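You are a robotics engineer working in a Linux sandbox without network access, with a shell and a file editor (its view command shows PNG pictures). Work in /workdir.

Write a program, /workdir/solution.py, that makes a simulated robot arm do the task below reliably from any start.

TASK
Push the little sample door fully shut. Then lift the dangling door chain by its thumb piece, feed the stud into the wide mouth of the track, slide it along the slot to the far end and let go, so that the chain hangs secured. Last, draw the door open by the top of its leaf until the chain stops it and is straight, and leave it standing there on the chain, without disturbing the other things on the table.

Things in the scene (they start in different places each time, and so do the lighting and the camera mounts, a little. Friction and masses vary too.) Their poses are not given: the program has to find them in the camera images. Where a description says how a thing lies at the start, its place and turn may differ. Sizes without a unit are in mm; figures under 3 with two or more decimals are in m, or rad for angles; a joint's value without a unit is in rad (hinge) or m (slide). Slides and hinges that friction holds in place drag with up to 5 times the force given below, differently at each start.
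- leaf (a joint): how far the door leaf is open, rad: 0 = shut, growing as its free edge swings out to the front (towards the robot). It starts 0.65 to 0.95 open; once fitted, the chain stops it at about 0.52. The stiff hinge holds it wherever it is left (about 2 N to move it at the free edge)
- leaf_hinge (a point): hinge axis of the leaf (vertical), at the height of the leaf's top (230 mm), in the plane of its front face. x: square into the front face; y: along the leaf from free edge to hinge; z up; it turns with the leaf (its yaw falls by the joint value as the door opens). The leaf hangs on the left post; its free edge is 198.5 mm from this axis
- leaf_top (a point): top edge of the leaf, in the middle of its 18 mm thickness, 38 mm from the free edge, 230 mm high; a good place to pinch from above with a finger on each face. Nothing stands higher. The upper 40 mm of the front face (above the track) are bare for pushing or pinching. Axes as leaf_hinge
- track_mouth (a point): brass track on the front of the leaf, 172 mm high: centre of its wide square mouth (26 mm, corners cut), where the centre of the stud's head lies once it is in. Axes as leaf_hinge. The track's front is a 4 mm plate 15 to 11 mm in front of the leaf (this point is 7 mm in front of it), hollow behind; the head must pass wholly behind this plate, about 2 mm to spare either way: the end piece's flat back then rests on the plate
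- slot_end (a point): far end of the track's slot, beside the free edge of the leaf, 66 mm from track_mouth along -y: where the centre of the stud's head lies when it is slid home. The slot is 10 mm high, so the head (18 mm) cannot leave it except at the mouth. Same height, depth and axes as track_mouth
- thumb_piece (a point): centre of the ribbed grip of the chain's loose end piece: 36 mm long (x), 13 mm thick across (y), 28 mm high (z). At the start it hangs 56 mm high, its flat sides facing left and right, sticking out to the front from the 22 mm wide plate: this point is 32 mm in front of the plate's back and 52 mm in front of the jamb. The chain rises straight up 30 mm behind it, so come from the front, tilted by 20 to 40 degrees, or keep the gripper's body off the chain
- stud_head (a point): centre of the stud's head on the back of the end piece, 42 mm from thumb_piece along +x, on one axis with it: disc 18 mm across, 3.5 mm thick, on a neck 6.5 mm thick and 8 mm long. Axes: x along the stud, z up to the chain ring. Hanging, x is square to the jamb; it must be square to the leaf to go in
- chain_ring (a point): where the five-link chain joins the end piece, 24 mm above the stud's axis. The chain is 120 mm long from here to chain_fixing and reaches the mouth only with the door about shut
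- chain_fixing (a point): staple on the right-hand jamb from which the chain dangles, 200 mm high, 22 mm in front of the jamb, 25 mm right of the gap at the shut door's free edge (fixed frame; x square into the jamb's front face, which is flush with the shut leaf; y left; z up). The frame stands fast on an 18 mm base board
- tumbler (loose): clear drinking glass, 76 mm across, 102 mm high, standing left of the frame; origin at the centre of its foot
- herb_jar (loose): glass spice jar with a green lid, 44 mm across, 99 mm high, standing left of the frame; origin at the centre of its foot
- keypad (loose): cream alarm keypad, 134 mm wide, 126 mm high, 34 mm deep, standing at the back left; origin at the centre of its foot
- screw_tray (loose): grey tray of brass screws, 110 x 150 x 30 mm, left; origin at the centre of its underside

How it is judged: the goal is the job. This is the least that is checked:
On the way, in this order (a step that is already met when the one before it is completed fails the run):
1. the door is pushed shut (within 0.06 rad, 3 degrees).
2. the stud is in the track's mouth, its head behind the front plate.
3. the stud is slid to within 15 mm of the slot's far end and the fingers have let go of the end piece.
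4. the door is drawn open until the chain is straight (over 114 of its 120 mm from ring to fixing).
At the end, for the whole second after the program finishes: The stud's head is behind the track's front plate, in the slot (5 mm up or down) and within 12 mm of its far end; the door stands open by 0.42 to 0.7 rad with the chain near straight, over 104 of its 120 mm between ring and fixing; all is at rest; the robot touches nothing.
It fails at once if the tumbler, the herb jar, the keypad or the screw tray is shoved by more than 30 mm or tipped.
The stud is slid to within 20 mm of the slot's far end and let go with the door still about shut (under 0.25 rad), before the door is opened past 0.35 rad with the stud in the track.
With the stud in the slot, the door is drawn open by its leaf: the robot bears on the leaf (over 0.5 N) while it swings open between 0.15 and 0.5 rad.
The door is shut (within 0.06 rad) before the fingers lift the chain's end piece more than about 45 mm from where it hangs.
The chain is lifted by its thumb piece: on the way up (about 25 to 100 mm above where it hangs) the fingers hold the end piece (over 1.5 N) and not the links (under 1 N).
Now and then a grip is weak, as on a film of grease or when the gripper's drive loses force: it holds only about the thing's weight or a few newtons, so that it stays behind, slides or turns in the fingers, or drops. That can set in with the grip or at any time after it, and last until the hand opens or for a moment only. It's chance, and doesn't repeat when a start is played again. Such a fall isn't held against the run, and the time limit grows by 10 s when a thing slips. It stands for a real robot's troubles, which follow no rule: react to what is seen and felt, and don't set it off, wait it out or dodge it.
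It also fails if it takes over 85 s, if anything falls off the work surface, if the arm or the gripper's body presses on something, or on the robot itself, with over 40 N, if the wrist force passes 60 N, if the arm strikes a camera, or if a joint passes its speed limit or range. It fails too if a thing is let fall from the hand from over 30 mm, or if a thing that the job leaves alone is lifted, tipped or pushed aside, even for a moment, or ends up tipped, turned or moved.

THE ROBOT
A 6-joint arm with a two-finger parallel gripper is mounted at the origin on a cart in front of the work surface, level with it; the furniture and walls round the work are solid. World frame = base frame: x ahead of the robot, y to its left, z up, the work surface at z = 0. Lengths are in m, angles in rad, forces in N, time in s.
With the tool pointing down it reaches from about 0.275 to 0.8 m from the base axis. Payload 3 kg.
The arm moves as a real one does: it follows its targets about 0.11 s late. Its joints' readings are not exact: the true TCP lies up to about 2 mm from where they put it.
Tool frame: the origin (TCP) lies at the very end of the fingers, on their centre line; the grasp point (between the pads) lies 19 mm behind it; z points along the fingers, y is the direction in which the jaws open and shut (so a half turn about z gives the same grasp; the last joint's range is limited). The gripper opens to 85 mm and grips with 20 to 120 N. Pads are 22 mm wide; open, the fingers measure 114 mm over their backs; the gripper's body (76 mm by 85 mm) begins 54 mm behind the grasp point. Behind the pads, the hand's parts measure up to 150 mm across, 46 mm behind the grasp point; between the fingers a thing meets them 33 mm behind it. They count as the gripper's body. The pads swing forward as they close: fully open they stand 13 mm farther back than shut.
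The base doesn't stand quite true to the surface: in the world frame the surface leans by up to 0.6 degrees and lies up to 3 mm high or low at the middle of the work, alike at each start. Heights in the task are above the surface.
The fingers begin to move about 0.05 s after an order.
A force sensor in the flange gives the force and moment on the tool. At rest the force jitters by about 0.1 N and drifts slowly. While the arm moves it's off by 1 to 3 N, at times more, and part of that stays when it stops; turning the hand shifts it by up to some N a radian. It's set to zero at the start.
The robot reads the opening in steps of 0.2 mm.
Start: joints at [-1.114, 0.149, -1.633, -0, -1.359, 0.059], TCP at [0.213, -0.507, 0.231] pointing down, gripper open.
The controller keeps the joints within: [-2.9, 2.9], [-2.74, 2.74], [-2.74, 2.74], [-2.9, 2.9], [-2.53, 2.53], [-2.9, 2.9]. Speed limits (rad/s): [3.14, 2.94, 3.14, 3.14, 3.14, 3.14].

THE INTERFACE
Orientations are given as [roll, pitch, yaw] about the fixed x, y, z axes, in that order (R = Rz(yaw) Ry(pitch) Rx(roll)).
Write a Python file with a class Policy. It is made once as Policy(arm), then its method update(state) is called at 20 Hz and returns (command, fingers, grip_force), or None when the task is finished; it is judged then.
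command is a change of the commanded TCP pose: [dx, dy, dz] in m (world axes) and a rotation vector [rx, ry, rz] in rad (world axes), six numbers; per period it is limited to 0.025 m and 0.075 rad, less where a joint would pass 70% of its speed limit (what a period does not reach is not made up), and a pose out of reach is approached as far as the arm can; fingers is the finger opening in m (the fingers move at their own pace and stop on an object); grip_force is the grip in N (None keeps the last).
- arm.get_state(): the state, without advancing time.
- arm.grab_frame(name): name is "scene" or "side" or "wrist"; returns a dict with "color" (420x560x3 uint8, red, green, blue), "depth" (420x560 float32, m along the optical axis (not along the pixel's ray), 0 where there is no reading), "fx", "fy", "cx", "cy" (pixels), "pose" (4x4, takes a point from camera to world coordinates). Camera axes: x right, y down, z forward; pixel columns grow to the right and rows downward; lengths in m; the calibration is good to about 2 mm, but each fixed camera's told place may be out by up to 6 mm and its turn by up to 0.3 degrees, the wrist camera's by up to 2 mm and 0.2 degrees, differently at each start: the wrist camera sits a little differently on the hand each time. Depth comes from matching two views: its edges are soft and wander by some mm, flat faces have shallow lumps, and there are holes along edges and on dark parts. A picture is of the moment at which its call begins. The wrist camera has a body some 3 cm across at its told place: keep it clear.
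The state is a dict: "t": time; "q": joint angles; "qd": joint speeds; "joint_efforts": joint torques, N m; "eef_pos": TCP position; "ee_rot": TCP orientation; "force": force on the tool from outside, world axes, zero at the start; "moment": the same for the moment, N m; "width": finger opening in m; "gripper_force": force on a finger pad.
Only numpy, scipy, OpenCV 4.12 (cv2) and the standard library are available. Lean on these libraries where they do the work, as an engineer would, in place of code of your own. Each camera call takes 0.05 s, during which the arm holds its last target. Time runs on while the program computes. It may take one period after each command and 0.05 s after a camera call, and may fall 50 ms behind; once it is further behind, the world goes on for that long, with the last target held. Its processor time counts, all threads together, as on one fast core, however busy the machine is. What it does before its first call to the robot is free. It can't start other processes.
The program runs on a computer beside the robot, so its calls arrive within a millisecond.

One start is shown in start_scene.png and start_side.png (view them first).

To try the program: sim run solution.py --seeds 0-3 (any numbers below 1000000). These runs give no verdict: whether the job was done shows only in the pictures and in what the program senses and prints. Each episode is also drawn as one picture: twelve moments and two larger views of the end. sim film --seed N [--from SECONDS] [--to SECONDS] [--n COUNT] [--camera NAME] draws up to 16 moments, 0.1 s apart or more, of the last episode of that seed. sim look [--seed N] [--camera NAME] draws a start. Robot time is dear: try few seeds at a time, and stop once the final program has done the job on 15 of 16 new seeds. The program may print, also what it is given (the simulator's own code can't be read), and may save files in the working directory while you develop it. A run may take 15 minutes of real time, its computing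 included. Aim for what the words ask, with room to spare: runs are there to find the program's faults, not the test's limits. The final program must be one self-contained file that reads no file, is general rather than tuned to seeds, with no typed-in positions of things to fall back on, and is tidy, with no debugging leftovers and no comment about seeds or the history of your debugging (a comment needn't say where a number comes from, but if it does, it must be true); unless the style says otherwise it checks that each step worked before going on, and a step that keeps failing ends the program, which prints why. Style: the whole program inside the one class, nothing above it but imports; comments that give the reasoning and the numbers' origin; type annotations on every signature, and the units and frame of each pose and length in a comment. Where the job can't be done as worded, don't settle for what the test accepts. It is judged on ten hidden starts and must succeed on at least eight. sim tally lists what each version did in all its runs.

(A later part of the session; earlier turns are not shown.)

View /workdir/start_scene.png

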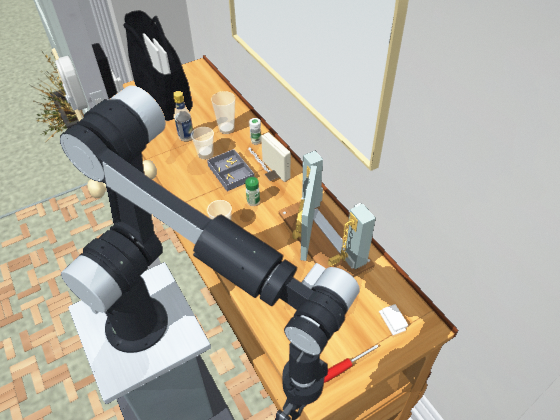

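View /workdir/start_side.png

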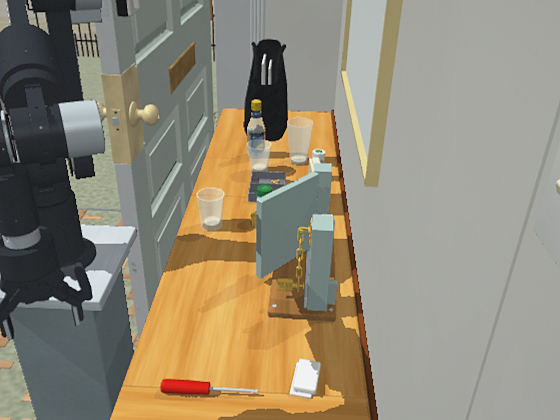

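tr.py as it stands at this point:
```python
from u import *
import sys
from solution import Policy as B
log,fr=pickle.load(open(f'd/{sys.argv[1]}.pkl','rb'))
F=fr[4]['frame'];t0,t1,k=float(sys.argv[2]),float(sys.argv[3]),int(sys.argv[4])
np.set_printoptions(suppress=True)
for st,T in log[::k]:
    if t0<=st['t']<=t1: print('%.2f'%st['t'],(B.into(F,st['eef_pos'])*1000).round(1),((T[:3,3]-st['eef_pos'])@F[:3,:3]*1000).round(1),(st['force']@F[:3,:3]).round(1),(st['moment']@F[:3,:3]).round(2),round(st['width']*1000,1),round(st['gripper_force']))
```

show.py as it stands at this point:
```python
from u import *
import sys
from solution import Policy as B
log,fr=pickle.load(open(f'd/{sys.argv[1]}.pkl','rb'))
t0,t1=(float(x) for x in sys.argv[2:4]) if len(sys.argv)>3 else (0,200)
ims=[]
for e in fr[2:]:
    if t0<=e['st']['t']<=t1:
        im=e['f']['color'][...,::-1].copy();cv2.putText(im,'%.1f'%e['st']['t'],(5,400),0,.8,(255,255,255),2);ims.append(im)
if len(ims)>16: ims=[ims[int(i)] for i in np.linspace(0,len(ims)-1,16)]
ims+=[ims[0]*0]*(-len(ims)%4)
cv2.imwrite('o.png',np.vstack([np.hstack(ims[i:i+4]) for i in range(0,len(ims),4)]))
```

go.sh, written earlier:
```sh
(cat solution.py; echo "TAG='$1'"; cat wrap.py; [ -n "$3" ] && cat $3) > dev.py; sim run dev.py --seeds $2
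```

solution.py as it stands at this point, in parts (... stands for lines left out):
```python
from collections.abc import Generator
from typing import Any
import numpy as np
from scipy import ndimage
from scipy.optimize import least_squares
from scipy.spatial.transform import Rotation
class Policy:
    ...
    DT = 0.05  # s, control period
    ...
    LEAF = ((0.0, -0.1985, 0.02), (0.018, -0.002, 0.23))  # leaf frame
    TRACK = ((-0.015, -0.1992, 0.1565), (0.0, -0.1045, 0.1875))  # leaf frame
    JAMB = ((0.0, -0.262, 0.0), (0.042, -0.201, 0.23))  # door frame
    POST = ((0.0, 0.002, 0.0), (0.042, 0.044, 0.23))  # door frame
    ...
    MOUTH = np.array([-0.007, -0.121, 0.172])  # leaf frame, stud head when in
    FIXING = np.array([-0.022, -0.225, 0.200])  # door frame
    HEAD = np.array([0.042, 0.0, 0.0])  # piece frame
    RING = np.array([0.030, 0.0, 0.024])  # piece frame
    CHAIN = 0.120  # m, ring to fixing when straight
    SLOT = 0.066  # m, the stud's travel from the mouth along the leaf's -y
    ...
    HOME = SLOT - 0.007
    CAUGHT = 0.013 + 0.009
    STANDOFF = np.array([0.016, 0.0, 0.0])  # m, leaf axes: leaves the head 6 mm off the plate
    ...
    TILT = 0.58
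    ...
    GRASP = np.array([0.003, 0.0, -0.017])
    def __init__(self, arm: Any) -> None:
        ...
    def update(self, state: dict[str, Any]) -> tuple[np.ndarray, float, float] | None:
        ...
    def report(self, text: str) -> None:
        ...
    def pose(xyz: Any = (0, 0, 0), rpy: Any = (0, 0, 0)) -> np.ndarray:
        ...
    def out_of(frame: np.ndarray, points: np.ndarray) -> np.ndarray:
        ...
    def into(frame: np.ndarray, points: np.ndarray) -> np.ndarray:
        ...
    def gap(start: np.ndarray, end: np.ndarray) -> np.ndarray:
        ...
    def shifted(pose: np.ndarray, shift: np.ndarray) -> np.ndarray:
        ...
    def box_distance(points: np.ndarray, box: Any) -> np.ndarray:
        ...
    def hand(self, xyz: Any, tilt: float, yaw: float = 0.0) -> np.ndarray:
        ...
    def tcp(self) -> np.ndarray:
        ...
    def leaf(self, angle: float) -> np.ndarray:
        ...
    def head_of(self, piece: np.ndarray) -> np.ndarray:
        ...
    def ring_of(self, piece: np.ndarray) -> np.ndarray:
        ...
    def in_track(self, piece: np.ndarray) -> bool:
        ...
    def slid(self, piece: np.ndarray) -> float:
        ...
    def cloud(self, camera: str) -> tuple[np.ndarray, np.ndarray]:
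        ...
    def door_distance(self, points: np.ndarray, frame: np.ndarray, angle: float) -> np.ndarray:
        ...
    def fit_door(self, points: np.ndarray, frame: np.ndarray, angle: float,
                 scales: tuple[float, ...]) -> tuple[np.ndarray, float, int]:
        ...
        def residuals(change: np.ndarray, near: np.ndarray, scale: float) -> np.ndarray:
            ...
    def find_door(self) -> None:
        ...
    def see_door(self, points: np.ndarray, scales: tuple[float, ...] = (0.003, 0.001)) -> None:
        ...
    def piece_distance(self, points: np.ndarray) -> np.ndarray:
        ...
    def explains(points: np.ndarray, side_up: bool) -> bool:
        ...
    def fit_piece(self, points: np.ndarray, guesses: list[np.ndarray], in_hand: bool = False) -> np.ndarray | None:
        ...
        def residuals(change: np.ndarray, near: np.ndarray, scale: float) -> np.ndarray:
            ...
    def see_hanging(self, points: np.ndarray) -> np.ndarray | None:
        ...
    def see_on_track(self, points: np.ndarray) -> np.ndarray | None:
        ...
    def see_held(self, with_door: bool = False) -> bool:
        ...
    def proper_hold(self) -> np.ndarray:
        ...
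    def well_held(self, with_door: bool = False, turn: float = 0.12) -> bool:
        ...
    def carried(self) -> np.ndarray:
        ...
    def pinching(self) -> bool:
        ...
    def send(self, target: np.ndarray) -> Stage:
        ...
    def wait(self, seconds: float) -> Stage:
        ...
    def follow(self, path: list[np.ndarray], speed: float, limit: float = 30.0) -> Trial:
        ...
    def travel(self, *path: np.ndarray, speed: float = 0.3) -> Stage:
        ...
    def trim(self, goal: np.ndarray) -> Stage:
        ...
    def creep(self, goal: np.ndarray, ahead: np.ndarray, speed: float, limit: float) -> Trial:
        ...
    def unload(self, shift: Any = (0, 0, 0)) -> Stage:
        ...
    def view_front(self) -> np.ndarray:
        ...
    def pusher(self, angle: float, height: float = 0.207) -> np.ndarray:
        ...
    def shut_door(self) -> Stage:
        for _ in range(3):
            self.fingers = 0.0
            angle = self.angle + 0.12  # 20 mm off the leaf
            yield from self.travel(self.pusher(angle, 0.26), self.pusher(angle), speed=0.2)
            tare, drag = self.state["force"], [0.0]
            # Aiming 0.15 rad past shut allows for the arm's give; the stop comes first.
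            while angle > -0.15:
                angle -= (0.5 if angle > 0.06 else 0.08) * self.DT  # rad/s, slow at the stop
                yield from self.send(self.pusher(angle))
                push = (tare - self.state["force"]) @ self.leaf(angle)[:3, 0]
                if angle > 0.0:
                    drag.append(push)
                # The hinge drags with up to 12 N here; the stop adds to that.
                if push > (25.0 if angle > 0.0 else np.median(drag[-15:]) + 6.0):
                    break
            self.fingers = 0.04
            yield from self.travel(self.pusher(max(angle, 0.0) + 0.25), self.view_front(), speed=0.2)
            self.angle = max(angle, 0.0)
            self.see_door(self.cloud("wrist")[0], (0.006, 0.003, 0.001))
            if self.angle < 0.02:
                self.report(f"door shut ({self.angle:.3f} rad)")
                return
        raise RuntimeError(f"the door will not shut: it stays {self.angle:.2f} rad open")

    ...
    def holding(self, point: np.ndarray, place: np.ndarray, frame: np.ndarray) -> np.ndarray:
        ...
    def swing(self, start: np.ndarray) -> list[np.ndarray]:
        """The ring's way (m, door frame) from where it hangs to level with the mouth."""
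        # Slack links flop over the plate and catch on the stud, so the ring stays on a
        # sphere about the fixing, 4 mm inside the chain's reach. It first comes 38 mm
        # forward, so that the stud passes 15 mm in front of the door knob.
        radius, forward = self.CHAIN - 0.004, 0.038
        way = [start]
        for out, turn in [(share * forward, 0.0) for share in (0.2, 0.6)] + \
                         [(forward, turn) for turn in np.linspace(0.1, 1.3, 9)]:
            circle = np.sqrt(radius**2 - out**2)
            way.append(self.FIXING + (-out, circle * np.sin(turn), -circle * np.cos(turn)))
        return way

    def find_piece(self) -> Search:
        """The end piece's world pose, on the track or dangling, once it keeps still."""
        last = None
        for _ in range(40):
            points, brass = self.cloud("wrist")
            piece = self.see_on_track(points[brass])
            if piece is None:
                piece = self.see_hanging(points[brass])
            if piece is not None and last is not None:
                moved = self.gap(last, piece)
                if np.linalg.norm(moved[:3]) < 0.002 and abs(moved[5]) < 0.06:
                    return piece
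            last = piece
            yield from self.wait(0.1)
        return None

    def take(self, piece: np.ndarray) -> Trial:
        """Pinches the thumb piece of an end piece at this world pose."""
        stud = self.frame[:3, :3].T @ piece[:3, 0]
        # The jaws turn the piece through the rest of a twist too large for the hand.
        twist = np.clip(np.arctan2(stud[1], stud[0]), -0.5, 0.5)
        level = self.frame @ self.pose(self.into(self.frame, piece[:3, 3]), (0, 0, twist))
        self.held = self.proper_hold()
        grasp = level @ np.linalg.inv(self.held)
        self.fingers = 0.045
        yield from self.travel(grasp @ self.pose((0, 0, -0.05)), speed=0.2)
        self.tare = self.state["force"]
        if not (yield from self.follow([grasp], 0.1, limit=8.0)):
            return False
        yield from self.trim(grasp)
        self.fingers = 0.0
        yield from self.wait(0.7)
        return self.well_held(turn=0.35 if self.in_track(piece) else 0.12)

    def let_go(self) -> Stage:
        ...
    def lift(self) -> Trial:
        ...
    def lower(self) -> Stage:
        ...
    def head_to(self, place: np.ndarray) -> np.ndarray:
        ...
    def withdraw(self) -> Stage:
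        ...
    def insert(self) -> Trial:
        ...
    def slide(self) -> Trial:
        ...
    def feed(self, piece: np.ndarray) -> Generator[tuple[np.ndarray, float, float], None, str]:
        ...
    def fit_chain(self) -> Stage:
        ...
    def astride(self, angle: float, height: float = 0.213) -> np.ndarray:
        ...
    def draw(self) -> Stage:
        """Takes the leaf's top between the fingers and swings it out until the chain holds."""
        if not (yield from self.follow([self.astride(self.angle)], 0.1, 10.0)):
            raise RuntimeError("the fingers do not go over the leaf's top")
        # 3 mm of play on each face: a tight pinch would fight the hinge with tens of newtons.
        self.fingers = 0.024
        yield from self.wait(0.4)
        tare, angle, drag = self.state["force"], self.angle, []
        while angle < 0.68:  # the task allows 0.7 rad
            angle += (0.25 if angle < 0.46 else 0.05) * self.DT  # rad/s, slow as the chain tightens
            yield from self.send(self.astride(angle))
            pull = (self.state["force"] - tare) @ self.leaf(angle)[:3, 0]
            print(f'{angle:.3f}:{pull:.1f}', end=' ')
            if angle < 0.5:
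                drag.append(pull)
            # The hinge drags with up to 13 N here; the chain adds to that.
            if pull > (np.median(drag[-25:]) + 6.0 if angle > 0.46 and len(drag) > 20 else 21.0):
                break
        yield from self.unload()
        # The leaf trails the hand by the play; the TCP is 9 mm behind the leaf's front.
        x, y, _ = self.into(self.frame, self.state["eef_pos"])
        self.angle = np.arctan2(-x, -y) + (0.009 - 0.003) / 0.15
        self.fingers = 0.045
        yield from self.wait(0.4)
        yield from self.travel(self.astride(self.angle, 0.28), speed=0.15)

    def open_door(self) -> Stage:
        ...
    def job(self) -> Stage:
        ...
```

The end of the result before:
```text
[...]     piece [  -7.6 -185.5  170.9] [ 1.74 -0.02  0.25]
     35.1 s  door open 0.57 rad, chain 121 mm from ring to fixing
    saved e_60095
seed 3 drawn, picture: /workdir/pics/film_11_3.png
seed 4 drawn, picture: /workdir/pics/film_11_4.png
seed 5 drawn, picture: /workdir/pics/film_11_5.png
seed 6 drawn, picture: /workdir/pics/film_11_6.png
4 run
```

```bash
cd /workdir; python3 tr.py e_56829 11.0 13.2 1; python3 tr.py e_85732 5.5 7.6 1; python3 show.py e_56829 8 32
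```

View /workdir/o.png

```text
11.00 [ -45.1 -223.    39.4] [-0.8  0.2 -0.2] [-1.1 -0.3 -1.2] [ 0.    0.39 -0.01] 45.0 0
11.05 [ -45.1 -223.    39.4] [-0.8  0.2 -0.2] [-1.2 -0.2 -1.1] [0.01 0.38 0.  ] 45.0 0
11.10 [ -45.1 -223.    39.4] [-0.8  0.2 -0.2] [-1.2 -0.4 -1.1] [-0.01  0.39 -0.  ] 45.0 0
11.15 [ -45.1 -223.    39.4] [-0.8  0.2 -0.2] [-1.  -0.5 -1.2] [-0.01  0.38 -0.01] 39.1 0
11.20 [ -45.1 -223.    39.4] [-0.8  0.2 -0.2] [-1.2 -0.2 -1.2] [ 0.    0.39 -0.01] 31.8 0
11.25 [ -45.1 -223.    39.4] [-0.8  0.2 -0.2] [-1.4 -0.2 -1.3] [ 0.01  0.39 -0.01] 24.2 0
11.30 [ -45.1 -223.    39.4] [-0.8  0.2 -0.2] [-1.2 -0.4 -1.4] [ 0.    0.38 -0.01] 16.7 0
11.35 [ -45.1 -223.    39.4] [-0.8  0.2 -0.2] [-1.3  0.  -0. ] [-0.01  0.24 -0.01] 11.2 62
11.40 [ -45.1 -223.    39.4] [-0.8  0.2 -0.2] [-1.2 -0.2  0.1] [-0.01  0.25 -0.01] 11.2 62
11.45 [ -45.1 -223.    39.4] [-0.8  0.2 -0.2] [-1.5  0.3 -0. ] [0.   0.27 0.  ] 11.2 62
11.50 [ -45.1 -223.    39.4] [-0.8  0.2 -0.2] [-1.5  0.2 -0.4] [ 0.01  0.26 -0.01] 11.2 62
11.55 [ -45.1 -223.    39.4] [-0.8  0.2 -0.2] [-1.5 -0.1 -0.3] [ 0.    0.25 -0.  ] 11.2 62
11.60 [ -45.1 -223.    39.4] [-0.8  0.2 -0.2] [-1.6 -0.3 -0.3] [ 0.01  0.26 -0.  ] 11.2 62
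11.65 [ -45.1 -223.    39.4] [-0.8  0.2 -0.2] [-1.6  0.1 -0.2] [0.01 0.25 0.  ] 11.2 62
11.70 [ -45.1 -223.    39.4] [-0.8  0.2 -0.2] [-1.5 -0.1 -0.1] [ 0.    0.25 -0.01] 11.2 62
11.75 [ -45.1 -223.    39.4] [-1.6  0.1  0.4] [-1.7 -0.1 -0.4] [0.   0.25 0.01] 11.2 62
11.85 [ -45.1 -223.    39.4] [-3.7 -0.3  2.2] [-1.6 -0.  -0.3] [0.01 0.25 0.  ] 11.2 62
11.90 [ -45.1 -223.    39.6] [-6.9 -0.7  4.6] [-1.5  0.2 -2.1] [0.02 0.44 0.01] 11.2 62
11.95 [ -44.9 -223.2   40.6] [0. 0. 0.] [  0.4  -0.4 -10.4] [-0.06  1.47 -0.05] 11.2 61
12.00 [ -45.7 -222.9   42.3] [0. 0. 0.] [-2.   0.7 -2.8] [0.03 0.55 0.03] 11.2 62
12.10 [ -45.7 -222.9   43.3] [ 0.1  0.  -1. ] [-1.9 -0.4 -1.7] [-0.02  0.47 -0.01] 11.2 62
12.15 [ -45.4 -222.7   43.4] [-0.2 -0.1 -1.1] [-1.5 -0.1 -2.1] [-0.01  0.47 -0.  ] 11.2 62
12.20 [ -45.1 -222.6   43.5] [-0.6 -0.3 -1.2] [-1.7  0.  -2.1] [-0.    0.47 -0.01] 11.2 62
12.25 [ -45.  -222.5   43.6] [-0.7 -0.4 -1.3] [-1.3 -0.4 -2.1] [-0.01  0.47 -0.01] 11.2 62
12.30 [ -44.9 -222.4   43.6] [-0.7 -0.4 -1.3] [-1.5 -0.2 -2.1] [-0.    0.48 -0.  ] 11.2 62
12.35 [ -44.9 -222.4   43.6] [-0.7 -0.5 -1.4] [-1.3 -0.2 -2. ] [-0.01  0.48 -0.01] 11.2 62
12.40 [ -44.8 -222.5   43.7] [-0.7 -0.7 -1.8] [-1.5 -0.3 -1.6] [ 0.    0.48 -0.01] 11.2 62
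12.45 [ -44.7 -222.8   43.7] [-0.7 -0.6 -2.2] [-1.5 -0.3 -2. ] [-0.01  0.47 -0.  ] 11.2 62
12.50 [ -44.6 -223.    43.8] [-0.6 -0.7 -2.7] [-1.7 -0.1 -2.2] [ 0.    0.48 -0.01] 11.2 62
12.55 [ -44.5 -223.    43.8] [-0.6 -0.9 -3. ] [-1.9  0.1 -2.2] [-0.01  0.47 -0.01] 11.2 62
12.60 [ -44.4 -223.1   43.9] [-0.7 -1.  -3.2] [-1.4  0.3 -2.1] [ 0.01  0.48 -0.  ] 11.2 62
12.65 [ -44.4 -223.3   44. ] [-0.7 -0.7 -3.2] [-1.6 -0.2 -2.5] [-0.    0.49 -0.  ] 11.2 62
12.70 [ -44.5 -223.7   44. ] [-0.5 -0.3 -3.3] [-2.2 -0.2 -2.2] [ 0.    0.48 -0.02] 11.2 62
12.75 [ -44.7 -224.    43.8] [-0.3 -0.  -3. ] [-1.8 -0.5 -2. ] [ 0.    0.47 -0.01] 11.2 62
12.80 [ -45.  -224.    43.2] [-0.1 -0.  -2.4] [-2.   0.1 -1.3] [ 0.    0.47 -0.  ] 11.2 62
12.85 [ -45.3 -223.9   42.5] [ 0.2 -0.1 -1.7] [-1.6  0.1 -1.7] [ 0.    0.46 -0.01] 11.2 62
12.90 [ -45.5 -223.8   41.8] [ 0.4 -0.2 -1.1] [-1.5  0.6 -2.1] [0.01 0.48 0.01] 11.2 62
12.95 [ -45.6 -223.8   41.4] [ 0.5 -0.3 -0.6] [-0.9  0.  -1.8] [ 0.01  0.39 -0.01] 17.1 0
13.00 [ -45.7 -223.7   41.1] [ 0.6 -0.3 -0.3] [-1.4  0.  -1.7] [ 0.01  0.4  -0.01] 24.4 0
13.05 [ -45.8 -223.6   40.8] [ 0.7 -0.4 -0.1] [-1.3  0.3 -1.5] [0.01 0.41 0.  ] 32.0 0
13.10 [ -45.8 -223.6   40.7] [ 0.7 -0.4  0.1] [-1.4  0.2 -1.4] [0.01 0.39 0.  ] 35.0 0
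13.15 [ -45.8 -223.6   40.6] [ 0.8 -0.5  0.2] [-1.3  0.1 -1.6] [ 0.    0.39 -0.01] 35.0 0
13.20 [ -45.9 -223.6   40.5] [ 0.8 -0.5  0.3] [-1.4  0.1 -1.2] [ 0.01  0.4  -0.01] 35.0 0
5.54 [ -80.2 -136.2  201.6] [14.5 -7.5  3.7] [-5.5  2.6  0.6] [0.57 0.87 0.28] -0.0 2
5.59 [ -76.6 -138.   201.5] [14.7 -7.3  3.7] [-5.2  2.2  0.5] [0.52 0.85 0.3 ] -0.0 2
5.64 [ -73.1 -139.7  201.5] [14.8 -7.1  3.7] [-6.4  2.7  1.2] [0.59 0.86 0.32] -0.0 2
5.69 [ -69.5 -141.4  201.5] [14.9 -6.9  3.7] [-5.4  2.7  1.4] [0.63 0.8  0.3 ] -0.0 2
5.74 [ -65.8 -142.9  201.5] [15.1 -6.7  3.7] [-6.2  3.4  1.3] [0.62 0.88 0.34] -0.0 2
5.79 [ -62.1 -144.3  201.5] [15.2 -6.4  3.7] [-6.9  2.2  1.1] [0.54 0.94 0.37] -0.0 2
5.84 [ -58.4 -145.7  201.5] [15.3 -6.2  3.7] [-6.4  2.7  2.3] [0.62 0.88 0.37] -0.0 2
5.89 [ -54.6 -146.9  201.5] [15.5 -6.   3.7] [-6.1  2.9  1.4] [0.63 0.84 0.36] -0.0 2
5.94 [ -50.8 -148.1  201.5] [15.6 -5.7  3.7] [-7.   3.6  1.3] [0.66 0.89 0.4 ] -0.0 2
5.99 [ -47.  -149.1  201.5] [15.7 -5.5  3.7] [-6.3  2.8  2.4] [0.67 0.86 0.39] -0.0 2
6.04 [ -43.2 -150.1  201.5] [15.8 -5.3  3.7] [-5.2  2.5  1.3] [0.65 0.84 0.37] -0.0 2
6.09 [ -39.3 -151.   201.5] [15.9 -5.   3.7] [-6.9  2.9  1.7] [0.63 0.9  0.41] -0.0 2
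6.14 [ -35.4 -151.7  201.5] [15.9 -4.8  3.7] [-6.9  2.9  2. ] [0.61 0.93 0.42] -0.0 2
6.19 [ -31.5 -152.4  201.5] [12.7 -4.1  3.8] [-7.3  2.3  2.1] [0.63 0.93 0.43] -0.0 2
6.24 [ -27.7 -153.   201.4] [ 9.5 -3.6  3.8] [-6.4  2.6  1.3] [0.57 0.89 0.37] -0.0 2
6.29 [ -24.8 -153.5  201.3] [ 7.2 -3.2  4. ] [-6.5  1.3  1.5] [0.43 0.86 0.34] -0.0 2
6.34 [ -23. -154.  201.] [ 6.1 -2.8  4.2] [-6.4  1.6  2.4] [0.44 0.87 0.32] -0.0 2
6.39 [ -22.1 -154.2  200.8] [ 5.8 -2.6  4.4] [-7.   1.7  2.2] [0.4  0.9  0.32] -0.0 2
6.44 [ -21.5 -154.3  200.8] [ 5.8 -2.6  4.4] [-6.7  2.1  2.2] [0.44 0.9  0.31] -0.0 2
6.49 [ -20.9 -154.4  200.8] [ 5.9 -2.6  4.4] [-6.2  1.3  1.6] [0.35 0.92 0.26] -0.0 2
6.54 [ -20.4 -154.4  200.8] [ 6.  -2.6  4.4] [-6.4  0.8  1.5] [0.3  0.96 0.26] -0.0 2
6.59 [ -19.8 -154.5  200.8] [ 6.1 -2.6  4.4] [-6.9  0.5  1.6] [0.25 0.98 0.26] -0.0 2
6.64 [ -19.2 -154.5  200.8] [ 6.1 -2.6  4.4] [-6.6  0.1  1.2] [0.23 0.96 0.26] -0.0 2
6.69 [ -18.6 -154.6  200.8] [ 6.1 -2.6  4.4] [-6.6  0.   1.8] [0.23 0.95 0.26] -0.0 2
6.74 [ -18.  -154.6  200.8] [ 6.1 -2.6  4.4] [-7.  -0.3  1.8] [0.23 0.96 0.27] -0.0 2
6.79 [ -17.3 -154.7  200.8] [ 6.2 -2.6  4.4] [-6.6 -0.   1.3] [0.24 0.93 0.26] -0.0 2
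6.84 [ -16.7 -154.7  200.8] [ 6.2 -2.6  4.4] [-6.8 -0.2  1.1] [0.24 0.97 0.28] -0.0 2
6.89 [ -16.1 -154.7  200.8] [ 6.2 -2.6  4.4] [-7.5  0.6  1.5] [0.25 1.01 0.28] -0.0 2
6.94 [ -15.5 -154.8  200.8] [ 6.2 -2.6  4.4] [-7.1  0.9  1.1] [0.27 0.98 0.28] -0.0 2
6.99 [ -14.9 -154.8  200.8] [ 6.2 -2.6  4.4] [-7.3  1.   1. ] [0.26 0.99 0.29] -0.0 2
7.04 [ -14.2 -154.8  200.8] [ 6.3 -2.6  4.4] [-7.4  0.5  1.3] [0.23 0.99 0.29] -0.0 2
7.09 [ -13.6 -154.9  200.8] [ 6.3 -2.6  4.4] [-7.6 -0.1  1.8] [0.22 0.99 0.28] -0.0 2
7.14 [ -13.  -154.9  200.8] [ 6.3 -2.6  4.4] [-7.2 -0.1  1.3] [0.2  0.97 0.28] -0.0 2
7.19 [ -12.3 -154.9  200.8] [ 6.3 -2.6  4.4] [-7.3  0.   1.9] [0.2  0.99 0.29] -0.0 2
7.24 [ -11.7 -154.9  200.8] [ 6.3 -2.6  4.4] [-7.7  0.   1.7] [0.22 1.   0.29] -0.0 2
7.29 [ -11.1 -155.   200.8] [ 6.3 -2.6  4.4] [-7.6 -0.2  1.4] [0.18 1.02 0.3 ] -0.0 2
7.34 [ -10.5 -155.   200.8] [ 4.7 -2.4  4.5] [-14.1   0.2   4.4] [0.25 1.83 0.3 ] -0.0 5
7.39 [ -10.3 -155.   200.6] [ 1.5 -1.9  4.6] [-28.4   0.7  13.9] [0.37 3.59 0.37] -0.0 13
7.44 [ -10.4 -154.9  200.3] [-3.1 -1.2  4.9] [-26.6   5.6   0.2] [1.21 4.4  0.72] 5.6 12
7.49 [ -10.5 -154.9  200.2] [-9.1 -0.2  5.1] [-21.4   7.5   0.8] [1.44 3.68 0.76] 13.0 10
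7.54 [ -11.6 -155.2  200. ] [-15.3   1.4   5.3] [-2.5 -2.6 -0.9] [-0.2   0.4   0.07] 20.6 0
7.59 [ -14.4 -155.9  200.3] [-20.8   3.5   5. ] [-1.5 -3.  -1.3] [-0.21  0.36  0.07] 28.3 0
```

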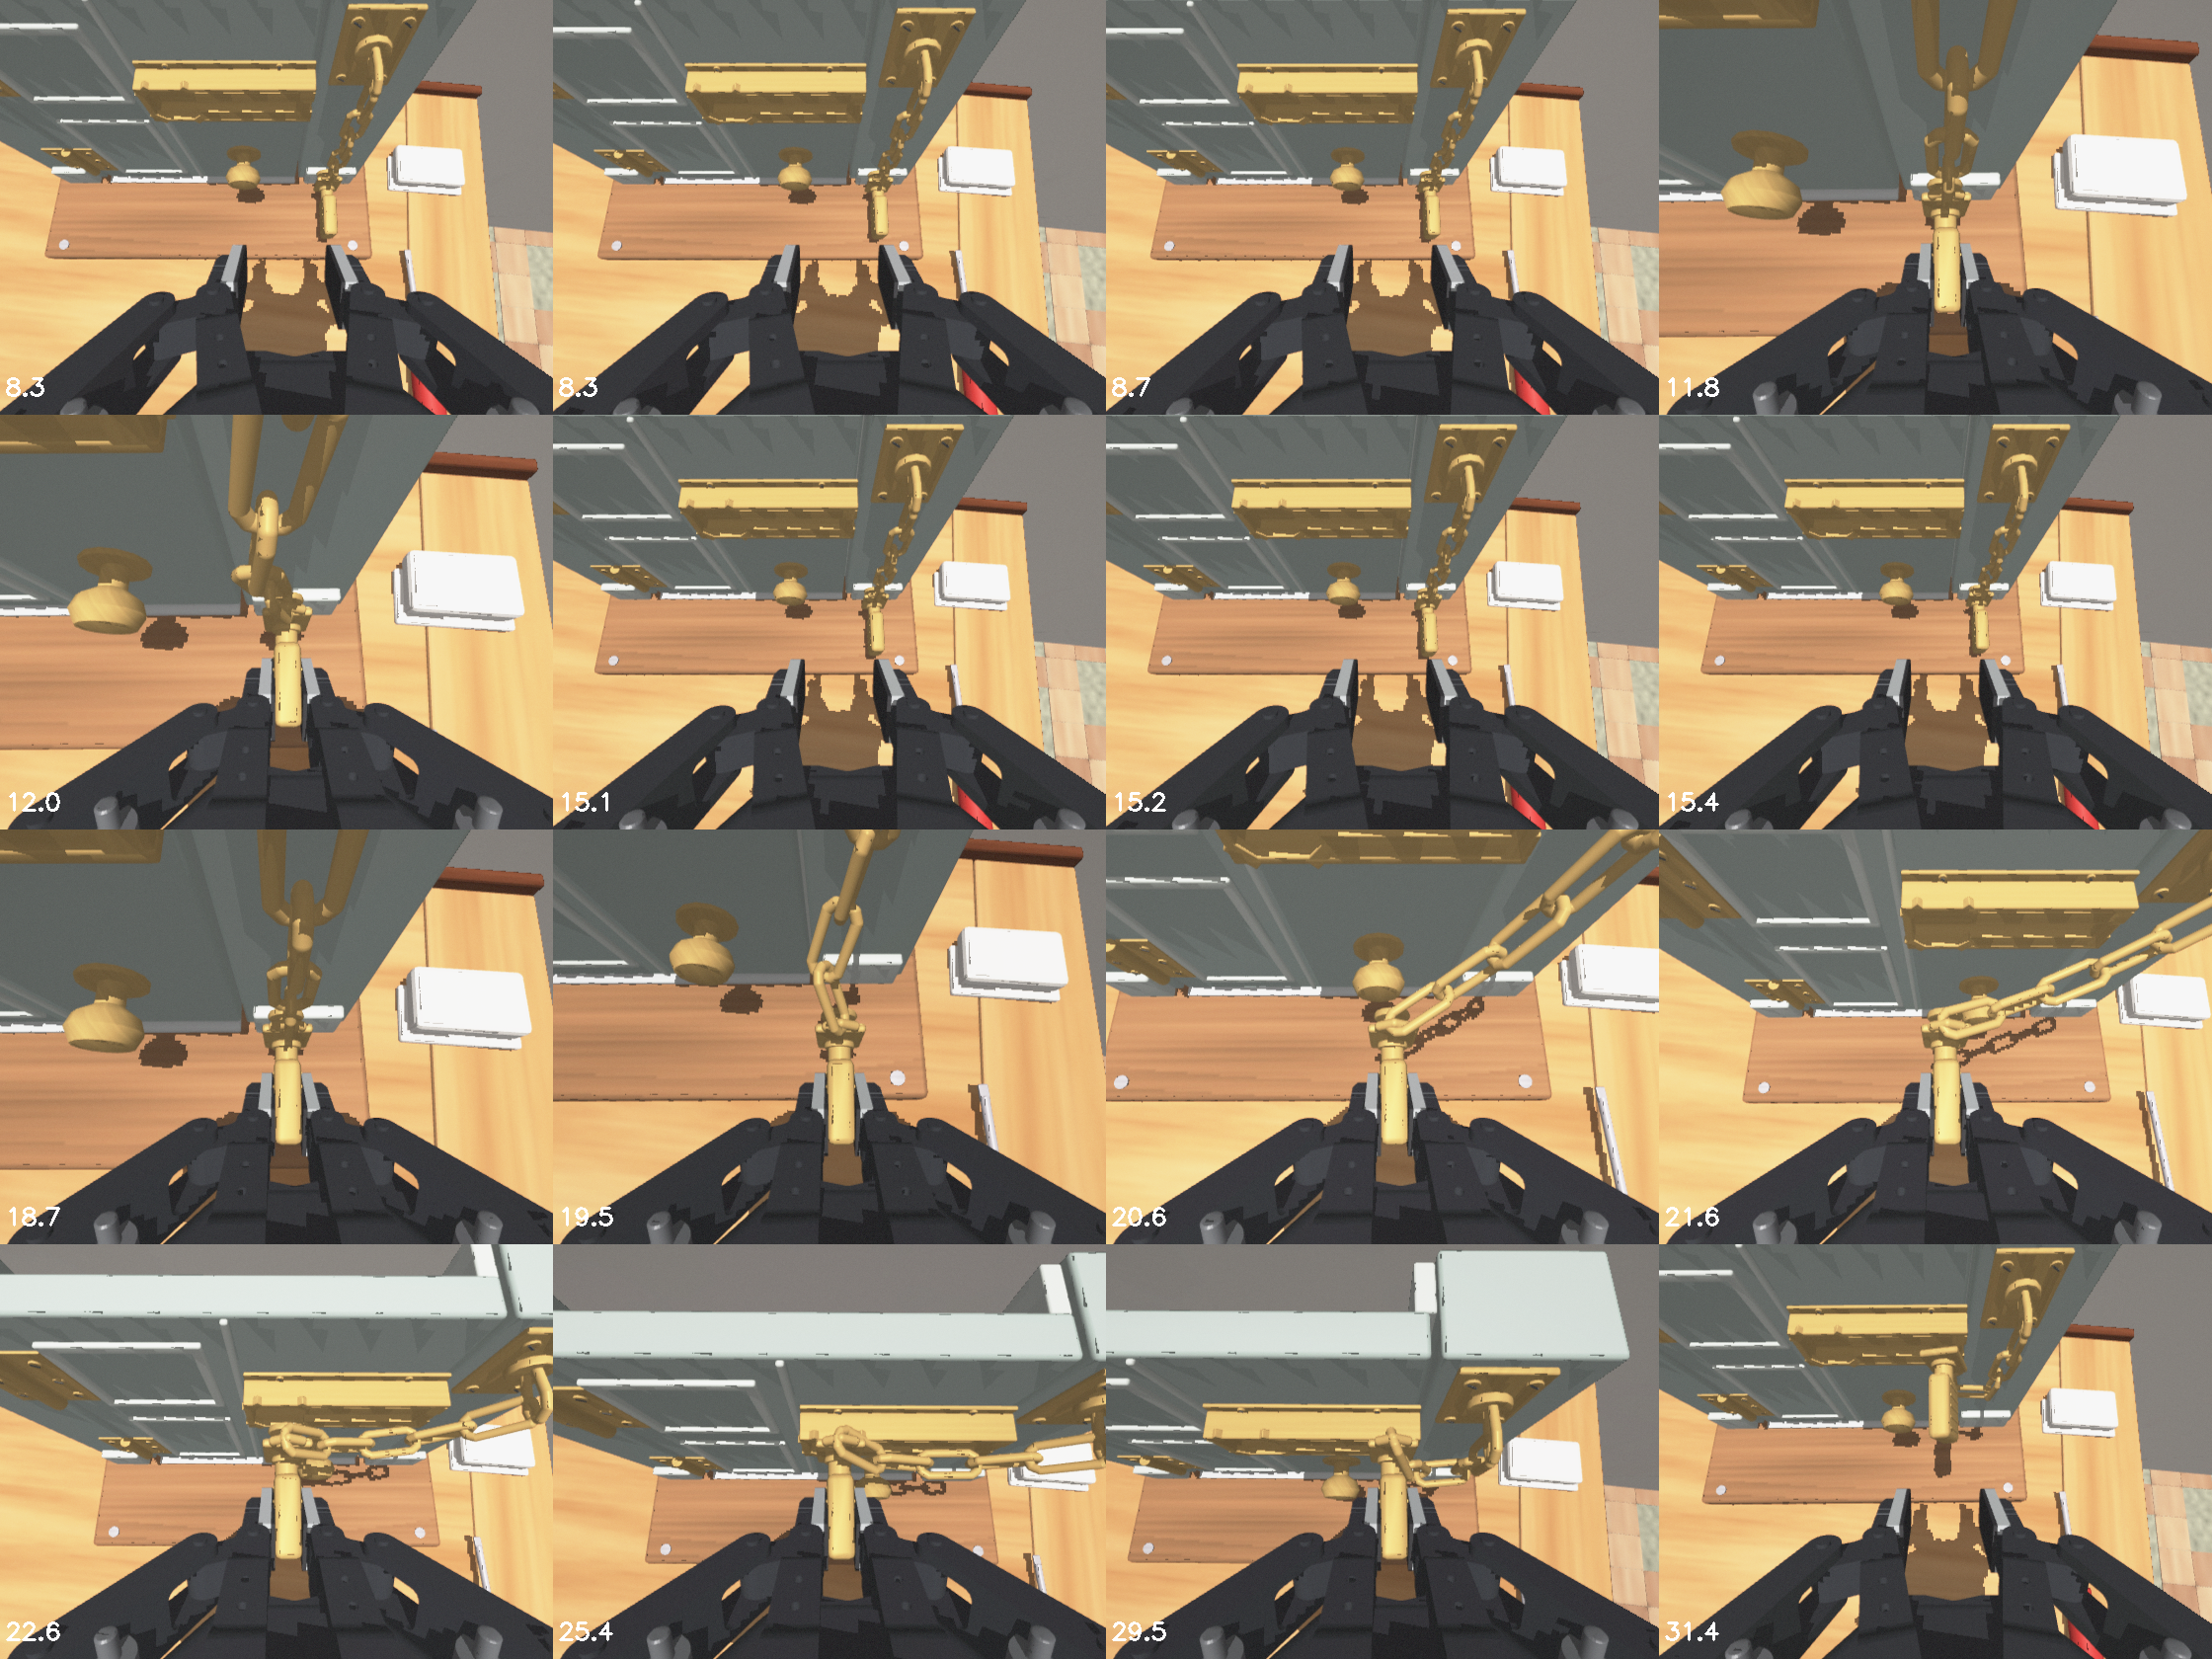

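```bash
cd /workdir; cat > ed.py <<'E'
s=open('solution.py').read()
def rep(a,b):
    global s
    assert s.count(a)==1,(a,s.count(a)); s=s.replace(a,b)
def between(a,b,new):
    global s
    i=s.index(a); j=s.index(b,i); s=s[:i]+new+s[j:]
def save(): open('solution.py','w').write(s)
E
python3 - <<'E'
from ed import *
between("        # Slack links flop","    def find_piece",'''        # Slack links flop over the plate and catch on the stud, so the ring swings about
        # the fixing 4 mm inside the chain's reach. That slack comes only as it swings out,
        # since a straight chain pushed endwise stands like a strut. The ring first comes
        # 38 mm forward, so that the stud passes 15 mm in front of the door knob.
        steps = [(0.012, 0.0, 0.0), (0.026, 0.03, 0.001)]  # forward (m), turn (rad), slack (m)
        steps += [(0.038, turn, min(0.004, 0.025 * turn)) for turn in np.linspace(0.1, 1.3, 9)]
        way = [start]
        for forward, turn, slack in steps:
            circle = np.sqrt((self.CHAIN - slack) ** 2 - forward**2)
            way.append(self.FIXING + (-forward, circle * np.sin(turn), -circle * np.cos(turn)))
        return way

''')
rep("""                angle -= (0.5 if angle > 0.06 else 0.08) * self.DT  # rad/s, slow at the stop
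""","""                # rad/s: the stop is hard, so it is met slowly.
                angle -= np.interp(angle, (-0.02, 0.03, 0.1), (0.035, 0.15, 0.5)) * self.DT
""")
rep("""            self.fingers = 0.04
            yield from self.travel(self.pusher(max(angle, 0.0) + 0.25), self.view_front(), speed=0.2)
            self.angle = max(angle, 0.0)
""","""            self.angle = max(angle, 0.0)
            yield from self.follow([self.pusher(self.angle + 0.15)], 0.15)
            self.fingers = 0.04
            yield from self.travel(self.view_front(), speed=0.2)
""")
rep("drag[-15:]) + 6.0","drag[-15:]) + 5.0")
rep("""            print(f'{angle:.3f}:{pull:.1f}', end=' ')
""","")
rep("np.median(drag[-25:]) + 6.0","np.median(drag[-25:]) + 5.0")
rep("for _ in range(40):","for _ in range(80):")
rep("            if piece is not None and last is not None:","""            print('   look',round(self.state['t'],1),None if piece is None else ((self.ring_of(piece)*1000).round(0), Rotation.from_matrix(self.frame[:3,:3].T@piece[:3,:3]).as_euler('xyz').round(2)))
            if piece is not None and last is not None:""")
save()
E
cat > inj.py <<'E'
_Q=Policy
class Policy(_Q):
    n=0
    def update(s,st):
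        r=super().update(st)
        if r is None: return r
        if s.n==0 and s.fingers==0 and s.pinching():
            h=s.head_of(s.carried())
            if COND(h): s.n=1; print('INJECT',st['t'],h)
        if 1<=s.n<=NT:
            s.n+=1; return r[0],W,r[2]
        return r
E
(echo "COND=lambda h:h[2]>0.16;NT=6;W=0.025"; cat inj.py) > iA.py; sh go.sh A 7 iA.py
```

```text
seed 7: ran (36.99 s, 0.69 s of it while the program computed)
  peaks (forces smoothed over 0.04 s; joint_speed as a share of its limit): {'wrist_N': 15.09, 'joint_speed': 0.53}
  printed:
      3.0 s  door found, 0.89 rad open
    INJECT 3.6667 [ 0.01499424 -0.13922217  0.28610732]
      8.7 s  door shut (-0.004 rad)
       look 8.7 (array([ -24., -226.,   80.]), array([ 0.04, -0.03,  0.02]))
       look 9.0 (array([ -24., -227.,   80.]), array([ 0.07, -0.03,  0.01]))
    piece 9.0 [ -11.8 -224.9   56.3] [ 0.07 -0.03  0.01]
       12.1 held [-0.1  0.9 -0.6  3.6 16.9 -3.9] 62
       12.8 held [-0.1  0.8 -0.7  3.9 17.8 -3.1] 62
       13.9 held [-0.1  0.6 -0.6  4.8 16.2 -2. ] 62
       14.9 held [-0.2  0.5 -0.8  4.9 13.4 -3.4] 62
       16.0 held [-0.4  0.6 -0.9  3.5 15.9 -1.7] 62
       18.7 held [-0.4  0.5 -0.8  2.  16.8  0.8] 62
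    insert [ 0.5 -0.2 -0.3] [-5.1  0.2  0.6] [-0.26 -0.04 -2.08  0.22 -0.56 -0.38]
    slide True [  0.5 -65.8   0.2] [-2.9  9.9  2.3]
       look 24.5 (array([ -23., -179.,  192.]), array([-0.3, -0.2,  0. ]))
       look 24.7 (array([ -23., -179.,  193.]), array([-0.3 , -0.2 ,  0.01]))
    piece 24.7 [  -9.  -185.5  172.7] [-0.3  -0.2   0.01]
     24.7 s  chain fitted
    felt 0.5566328418450107
    piece [  -7.9 -186.9  170.3] [ 1.66 -0.    0.18]
     35.5 s  door open 0.57 rad, chain 122 mm from ring to fixing
    saved A_58942
seed 7 drawn, picture: /workdir/pics/film_12_7.png
1 run
```

```bash
cd /workdir; sed -i "s/if s.n==0 and/if s.n==0 and st['t']>10 and/" inj.py; (echo "COND=lambda h:h[2]>0.16;NT=6;W=0.025"; cat inj.py) > iA.py; sh go.sh A 8 iA.py
```

```text
seed 8: stopped at 42.18 s: the program stopped with an error, or used up its computing time (42.18 s, 0.58 s of it while the program computed)
  peaks (forces smoothed over 0.04 s; joint_speed as a share of its limit): {'wrist_N': 26.72, 'joint_speed': 0.55}
  printed:
      3.2 s  door found, 0.68 rad open
      8.6 s  door shut (-0.003 rad)
       look 8.6 (array([ -23., -225.,   80.]), array([ 0.01, -0.03,  0.03]))
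       look 8.9 (array([ -24., -227.,   80.]), array([ 0.02, -0.03, -0.01]))
    piece 8.9 [ -11.6 -226.1   56.4] [ 0.02 -0.03 -0.01]
       12.1 held [-0.1  0.4 -0.1 -0.5 12.   1.1] 62
       12.8 held [-0.   0.9 -0.1  2.7 20.8 -1.1] 61
       13.9 held [-0.4  0.5 -0.3  3.4  7.5 -2.2] 62
       14.9 held [-0.3  0.3 -0.3  2.4 18.8 -0.6] 62
    INJECT 15.4083 [-0.03518256 -0.12043621  0.16202659]
     16.0 s  the end piece slipped or the stud missed the mouth
       look 18.0 None
       look 18.1 (array([ -18., -229.,   80.]), array([-0.  , -0.04,  0.12]))
       look 18.3 None
       look 18.4 (array([ -29., -235.,   80.]), array([-0.08,  0.06,  0.04]))
       look 18.6 (array([ -23., -206.,   81.]), array([ 0.18, -0.01,  0.04]))
       look 18.7 (array([ -18., -206.,   81.]), array([ 0.16, -0.09,  0.07]))
       look 18.9 (array([ -20., -234.,   80.]), array([-0.07, -0.03,  0.06]))
       look 19.0 None
       look 19.2 (array([ -29., -228.,   80.]), array([ 0.01,  0.02, -0.01]))
       look 19.3 (array([ -22., -203.,   82.]), array([ 0.17, -0.05,  0.02]))
       look 19.5 (array([ -19., -214.,   80.]), array([ 0.16, -0.09, -0.  ]))
       look 19.6 (array([ -24., -238.,   80.]), array([-0.15, -0.01,  0.06]))
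       look 19.8 None
       look 20.0 (array([ -25., -213.,   81.]), array([ 0.17, -0.04, -0.  ]))
       look 20.1 (array([ -19., -207.,   81.]), array([ 0.2 , -0.11,  0.04]))
       look 20.3 (array([ -22., -229.,   80.]), array([ 0.01, -0.04,  0.06]))
       look 20.4 None
       look 20.6 (array([ -24., -221.,   80.]), array([ 0.03, -0.01,  0.03]))
       look 20.8 (array([ -19., -206.,   82.]), array([ 0.18, -0.1 ,  0.01]))
       look 20.9 (array([ -21., -218.,   80.]), array([ 0.06, -0.07,  0.06]))
       look 21.1 (array([ -27., -242.,   81.]), array([-0.11,  0.03,  0.05]))
       look 21.2 (array([ -29., -241.,   81.]), array([-0.08,  0.05,  0.05]))
       look 21.4 (array([ -22., -218.,   80.]), array([ 0.09, -0.05,  0.02]))
       look 21.5 (array([ -18., -207.,   81.]), array([ 0.2 , -0.09,  0.02]))
       look 21.7 (array([ -23., -223.,   80.]), array([-0.01, -0.04,  0.05]))
       look 21.8 (array([ -26., -242.,   82.]), array([-0.17,  0.05,  0.02]))
       look 22.0 (array([ -28., -236.,   81.]), array([-0.06,  0.  ,  0.01]))
       look 22.1 (array([ -20., -213.,   81.]), array([ 0.11, -0.08,  0.01]))
       look 22.3 (array([ -18., -209.,   81.]), array([ 0.16, -0.1 ,  0.02]))
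       look 22.4 (array([ -25., -229.,   80.]), array([-0.04, -0.02,  0.06]))
       look 22.6 None
       look 22.8 (array([ -23., -220.,   80.]), array([ 0.01, -0.04,  0.07]))
       look 22.9 (array([ -18., -209.,   81.]), array([ 0.17, -0.09,  0.01]))
       look 23.1 (array([ -22., -219.,   80.]), array([ 0.04, -0.05,  0.08]))
       look 23.2 (array([ -28., -240.,   81.]), array([-0.11,  0.05,  0.05]))
       look 23.4 (array([ -29., -238.,   81.]), array([-0.09,  0.01,  0.02]))
       look 23.5 (array([ -21., -217.,   80.]), array([ 0.08, -0.06,  0.01]))
       look 23.7 (array([ -17., -209.,   80.]), array([ 0.17, -0.08,  0.04]))
       look 23.8 (array([ -23., -226.,   80.]), array([ 0.01, -0.03,  0.04]))
       look 24.0 (array([ -29., -242.,   82.]), array([-0.11,  0.04,  0.04]))
       look 24.1 (array([ -27., -233.,   81.]), array([-0.05,  0.01,  0.06]))
       look 24.3 (array([ -21., -215.,   81.]), array([ 0.15, -0.09,  0.03]))
       look 24.4 (array([ -18., -212.,   81.]), array([ 0.13, -0.09,  0.05]))
       look 24.6 (array([ -26., -230.,   80.]), array([-0.01, -0.02,  0.08]))
       look 24.7 (array([ -30., -240.,   81.]), array([-0.12,  0.06,  0.08]))
       look 24.9 (array([ -25., -227.,   80.]), array([-0.05, -0.  ,  0.08]))
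       look 25.0 (array([ -19., -212.,   80.]), array([ 0.15, -0.07,  0.02]))
       look 25.2 (array([ -21., -216.,   80.]), array([ 0.1 , -0.09,  0.02]))
       look 25.3 (array([ -26., -234.,   81.]), array([-0.08, -0.01,  0.06]))
       look 25.5 (array([ -29., -239.,   81.]), array([-0.12,  0.04,  0.05]))
       look 25.6 (array([ -24., -224.,   80.]), array([ 0.04, -0.04,  0.04]))
       look 25.8 (array([ -17., -210.,   80.]), array([ 0.14, -0.09,  0.05]))
       look 25.9 (array([ -21., -219.,   80.]), array([ 0.05, -0.07,  0.06]))
       look 26.1 (array([ -28., -236.,   81.]), array([-0.1 ,  0.03,  0.06]))
       look 26.2 (array([ -30., -238.,   81.]), array([-0.07,  0.03,  0.01]))
    piece 26.2 [ -19.1 -239.5   57. ] [-0.07  0.03  0.01]
     28.0 s  no good hold on the thumb piece
       look 30.2 (array([ -20., -225.,   80.]), array([ 0.01, -0.07,  0.03]))
       look 30.3 (array([ -24., -230.,   80.]), array([-0.01, -0.03,  0.02]))
       look 30.5 (array([ -28., -227.,   80.]), array([0.01, 0.  , 0.02]))
       look 30.6 (array([ -25., -222.,   80.]), array([ 0.04, -0.02,  0.05]))
       look 30.8 (array([ -21., -221.,   80.]), array([ 0.03, -0.07,  0.06]))
       look 30.9 (array([ -20., -227.,   80.]), array([ 0.  , -0.05,  0.03]))
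       look 31.1 (array([ -26., -228.,   81.]), array([-0.05, -0.03,  0.04]))
       look 31.2 (array([ -27., -226.,   80.]), array([0.01, 0.02, 0.02]))
       look 31.4 (array([ -24., -221.,   80.]), array([ 0.02, -0.03,  0.03]))
       look 31.5 (array([ -20., -222.,   80.]), array([ 0.01, -0.07,  0.04]))
       look 31.7 (array([ -21., -228.,   80.]), array([ 0.03, -0.04,  0.03]))
       look 31.8 (array([ -27., -230.,   80.]), array([ 0.02, -0.01, -0.01]))
       look 32.0 (array([ -27., -225.,   80.]), array([ 0.03,  0.02, -0.  ]))
       look 32.1 (array([ -23., -221.,   80.]), array([ 0.03, -0.03,  0.03]))
       look 32.3 (array([ -20., -224.,   80.]), array([ 0.02, -0.07,  0.03]))
       look 32.4 (array([ -23., -227.,   80.]), array([-0.03, -0.05,  0.02]))
       look 32.6 (array([ -27., -228.,   80.]), array([-0.01,  0.01, -0.01]))
       look 32.7 (array([ -27., -223.,   80.]), array([ 0.02, -0.  ,  0.02]))
       look 32.9 (array([ -23., -221.,   80.]), array([ 0.01, -0.06,  0.04]))
       look 33.0 (array([ -20., -225.,   80.]), array([ 0.03, -0.07,  0.03]))
       look 33.2 (array([ -24., -223.,   80.]), array([-0.17, -0.03,  0.04]))
       look 33.3 (array([ -28., -227.,   80.]), array([-0.01,  0.  ,  0.01]))
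       look 33.5 (array([ -26., -222.,   80.]), array([ 0.03, -0.01,  0.02]))
       look 33.6 (array([ -21., -221.,   80.]), array([ 0.02, -0.06,  0.04]))
       look 33.8 (array([ -20., -226.,   80.]), array([ 0.01, -0.07,  0.01]))
       look 33.9 (array([ -25., -227.,   80.]), array([-0.03, -0.02,  0.04]))
       look 34.1 (array([ -29., -226.,   80.]), array([0.01, 0.01, 0.02]))
       look 34.2 (array([ -25., -222.,   80.]), array([ 0.04, -0.02,  0.02]))
       look 34.4 (array([ -21., -223.,   80.]), array([ 0.01, -0.07,  0.02]))
       look 34.5 (array([ -21., -227.,   80.]), array([-0.03, -0.06,  0.01]))
       look 34.7 (array([ -26., -228.,   80.]), array([-0.02, -0.  , -0.01]))
       look 34.8 (array([ -28., -225.,   80.]), array([0.02, 0.01, 0.01]))
       look 35.0 (array([ -24., -222.,   80.]), array([ 0.03, -0.04,  0.02]))
       look 35.1 (array([ -21., -222.,   80.]), array([ 0.01, -0.07,  0.06]))
       look 35.3 (array([ -22., -228.,   80.]), array([-0.01, -0.06, -0.01]))
       look 35.4 (array([ -26., -227.,   80.]), array([-0.03,  0.  ,  0.01]))
       look 35.6 (array([ -27., -224.,   80.]), array([0.02, 0.  , 0.02]))
       look 35.7 (array([ -23., -223.,   80.]), array([ 0.05, -0.04,  0.02]))
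       look 35.9 (array([ -20., -225.,   80.]), array([ 0.03, -0.08,  0.02]))
       look 36.0 (array([ -22., -229.,   80.]), array([ 0.01, -0.03, -0.01]))
       look 36.2 (array([ -27., -225.,   80.]), array([-0.05,  0.  ,  0.02]))
       look 36.3 (array([ -27., -224.,   80.]), array([ 0.02, -0.01,  0.01]))
       look 36.5 (array([ -22., -222.,   80.]), array([ 0.01, -0.04,  0.03]))
       look 36.6 (array([ -20., -226.,   80.]), array([ 0.  , -0.07,  0.01]))
       look 36.8 (array([ -24., -228.,   80.]), array([ 0.  , -0.04, -0.  ]))
       look 36.9 (array([ -27., -225.,   80.]), array([-0.02,  0.01,  0.02]))
       look 37.1 (array([ -26., -223.,   80.]), array([ 0.03, -0.  ,  0.01]))
       look 37.2 (array([ -21., -223.,   80.]), array([ 0.03, -0.06,  0.02]))
       look 37.4 (array([ -19., -226.,   79.]), array([ 0.01, -0.04,  0.01]))
       look 37.5 (array([ -24., -228.,   80.]), array([-0.02, -0.02,  0.  ]))
       look 37.7 (array([ -29., -227.,   81.]), array([ 0.05, -0.  , -0.02]))
       look 37.8 (array([ -25., -222.,   80.]), array([ 0.  , -0.02,  0.02]))Traceback (most recent call last):
      File "/workdir/dev.py", line 715, in update
        r=super().update(st)
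      File "/workdir/dev.py", line 708, in update
        print('saved',tag); _pk.dump((s._log,s._a.fr),open(f'/workdir/d/{tag}.pkl','wb'))
                            ~~~~~~~~^^^^^^^^^^^^^^^^^^^^^^^^^^^^^^^^^^^^^^^^^^^^^^^^^^^^^
    OSError: [Errno 27] File too large
    
       look 38.0 (array([ -20., -222.,   80.]), array([-0.  , -0.06,  0.05]))
       look 38.1 (array([ -21., -227.,   80.]), array([-0.02, -0.07,  0.02]))
       look 38.3 (array([ -25., -227.,   80.]), array([-0.  , -0.01,  0.03]))
       look 38.4 (array([ -28., -225.,   80.]), array([0.02, 0.  , 0.01]))
       look 38.6 (array([ -24., -223.,   80.]), array([ 0.03, -0.03,  0.02]))
       look 38.7 (array([ -21., -224.,   80.]), array([ 0.  , -0.07,  0.03]))
       look 38.9 (array([ -21., -227.,   80.]), array([ 0.  , -0.05,  0.01]))
       look 39.0 (array([ -26., -225.,   80.]), array([-0.03, -0.  ,  0.02]))
       look 39.2 (array([ -27., -224.,   80.]), array([0.03, 0.01, 0.02]))
       look 39.3 (array([ -23., -222.,   80.]), array([ 0.02, -0.04,  0.04]))
       look 39.5 (array([ -20., -226.,   80.]), array([ 0.01, -0.07,  0.01]))
       look 39.6 (array([ -22., -228.,   79.]), array([ 0.01, -0.03,  0.01]))
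       look 39.8 (array([ -28., -227.,   80.]), array([ 0.03, -0.01, -0.01]))
       look 39.9 (array([ -27., -224.,   80.]), array([ 0.03, -0.  ,  0.  ]))
       look 40.1 (array([ -22., -223.,   80.]), array([ 0.01, -0.05,  0.02]))
       look 40.2 (array([ -20., -226.,   80.]), array([ 0.03, -0.07,  0.01]))
       look 40.4 (array([ -24., -228.,   80.]), array([ 0.03, -0.03,  0.  ]))
       look 40.5 (array([ -28., -225.,   80.]), array([-0.03, -0.  ,  0.  ]))
       look 40.7 (array([ -26., -224.,   80.]), array([ 0.05, -0.02,  0.02]))
       look 40.8 (array([ -21., -223.,   80.]), array([-0.01, -0.05,  0.01]))
       look 41.0 (array([ -20., -227.,   80.]), array([ 0.01, -0.05, -0.  ]))
       look 41.1 (array([ -24., -227.,   80.]), array([-0.  , -0.02, -0.  ]))
       look 41.3 (array([ -28., -225.,   81.]), array([ 0.05, -0.  ,  0.02]))
       look 41.4 (array([ -25., -223.,   80.]), array([ 0.02, -0.01,  0.02]))
       look 41.6 (array([ -21., -225.,   80.]), array([ 0.04, -0.06,  0.02]))
       look 41.7 (array([ -20., -226.,   80.]), array([-0.02, -0.07,  0.01]))
       look 41.9 (array([ -26., -226.,   80.]), array([-0.01, -0.03,  0.01]))
       look 42.0 (array([ -27., -223.,   80.]), array([0.01, 0.01, 0.03]))
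    Stopped at 42.2 s: the chain's end piece is not to be seen at rest
    saved A_85720
seed 8 drawn, picture: /workdir/pics/film_13_8.png
1 run
```

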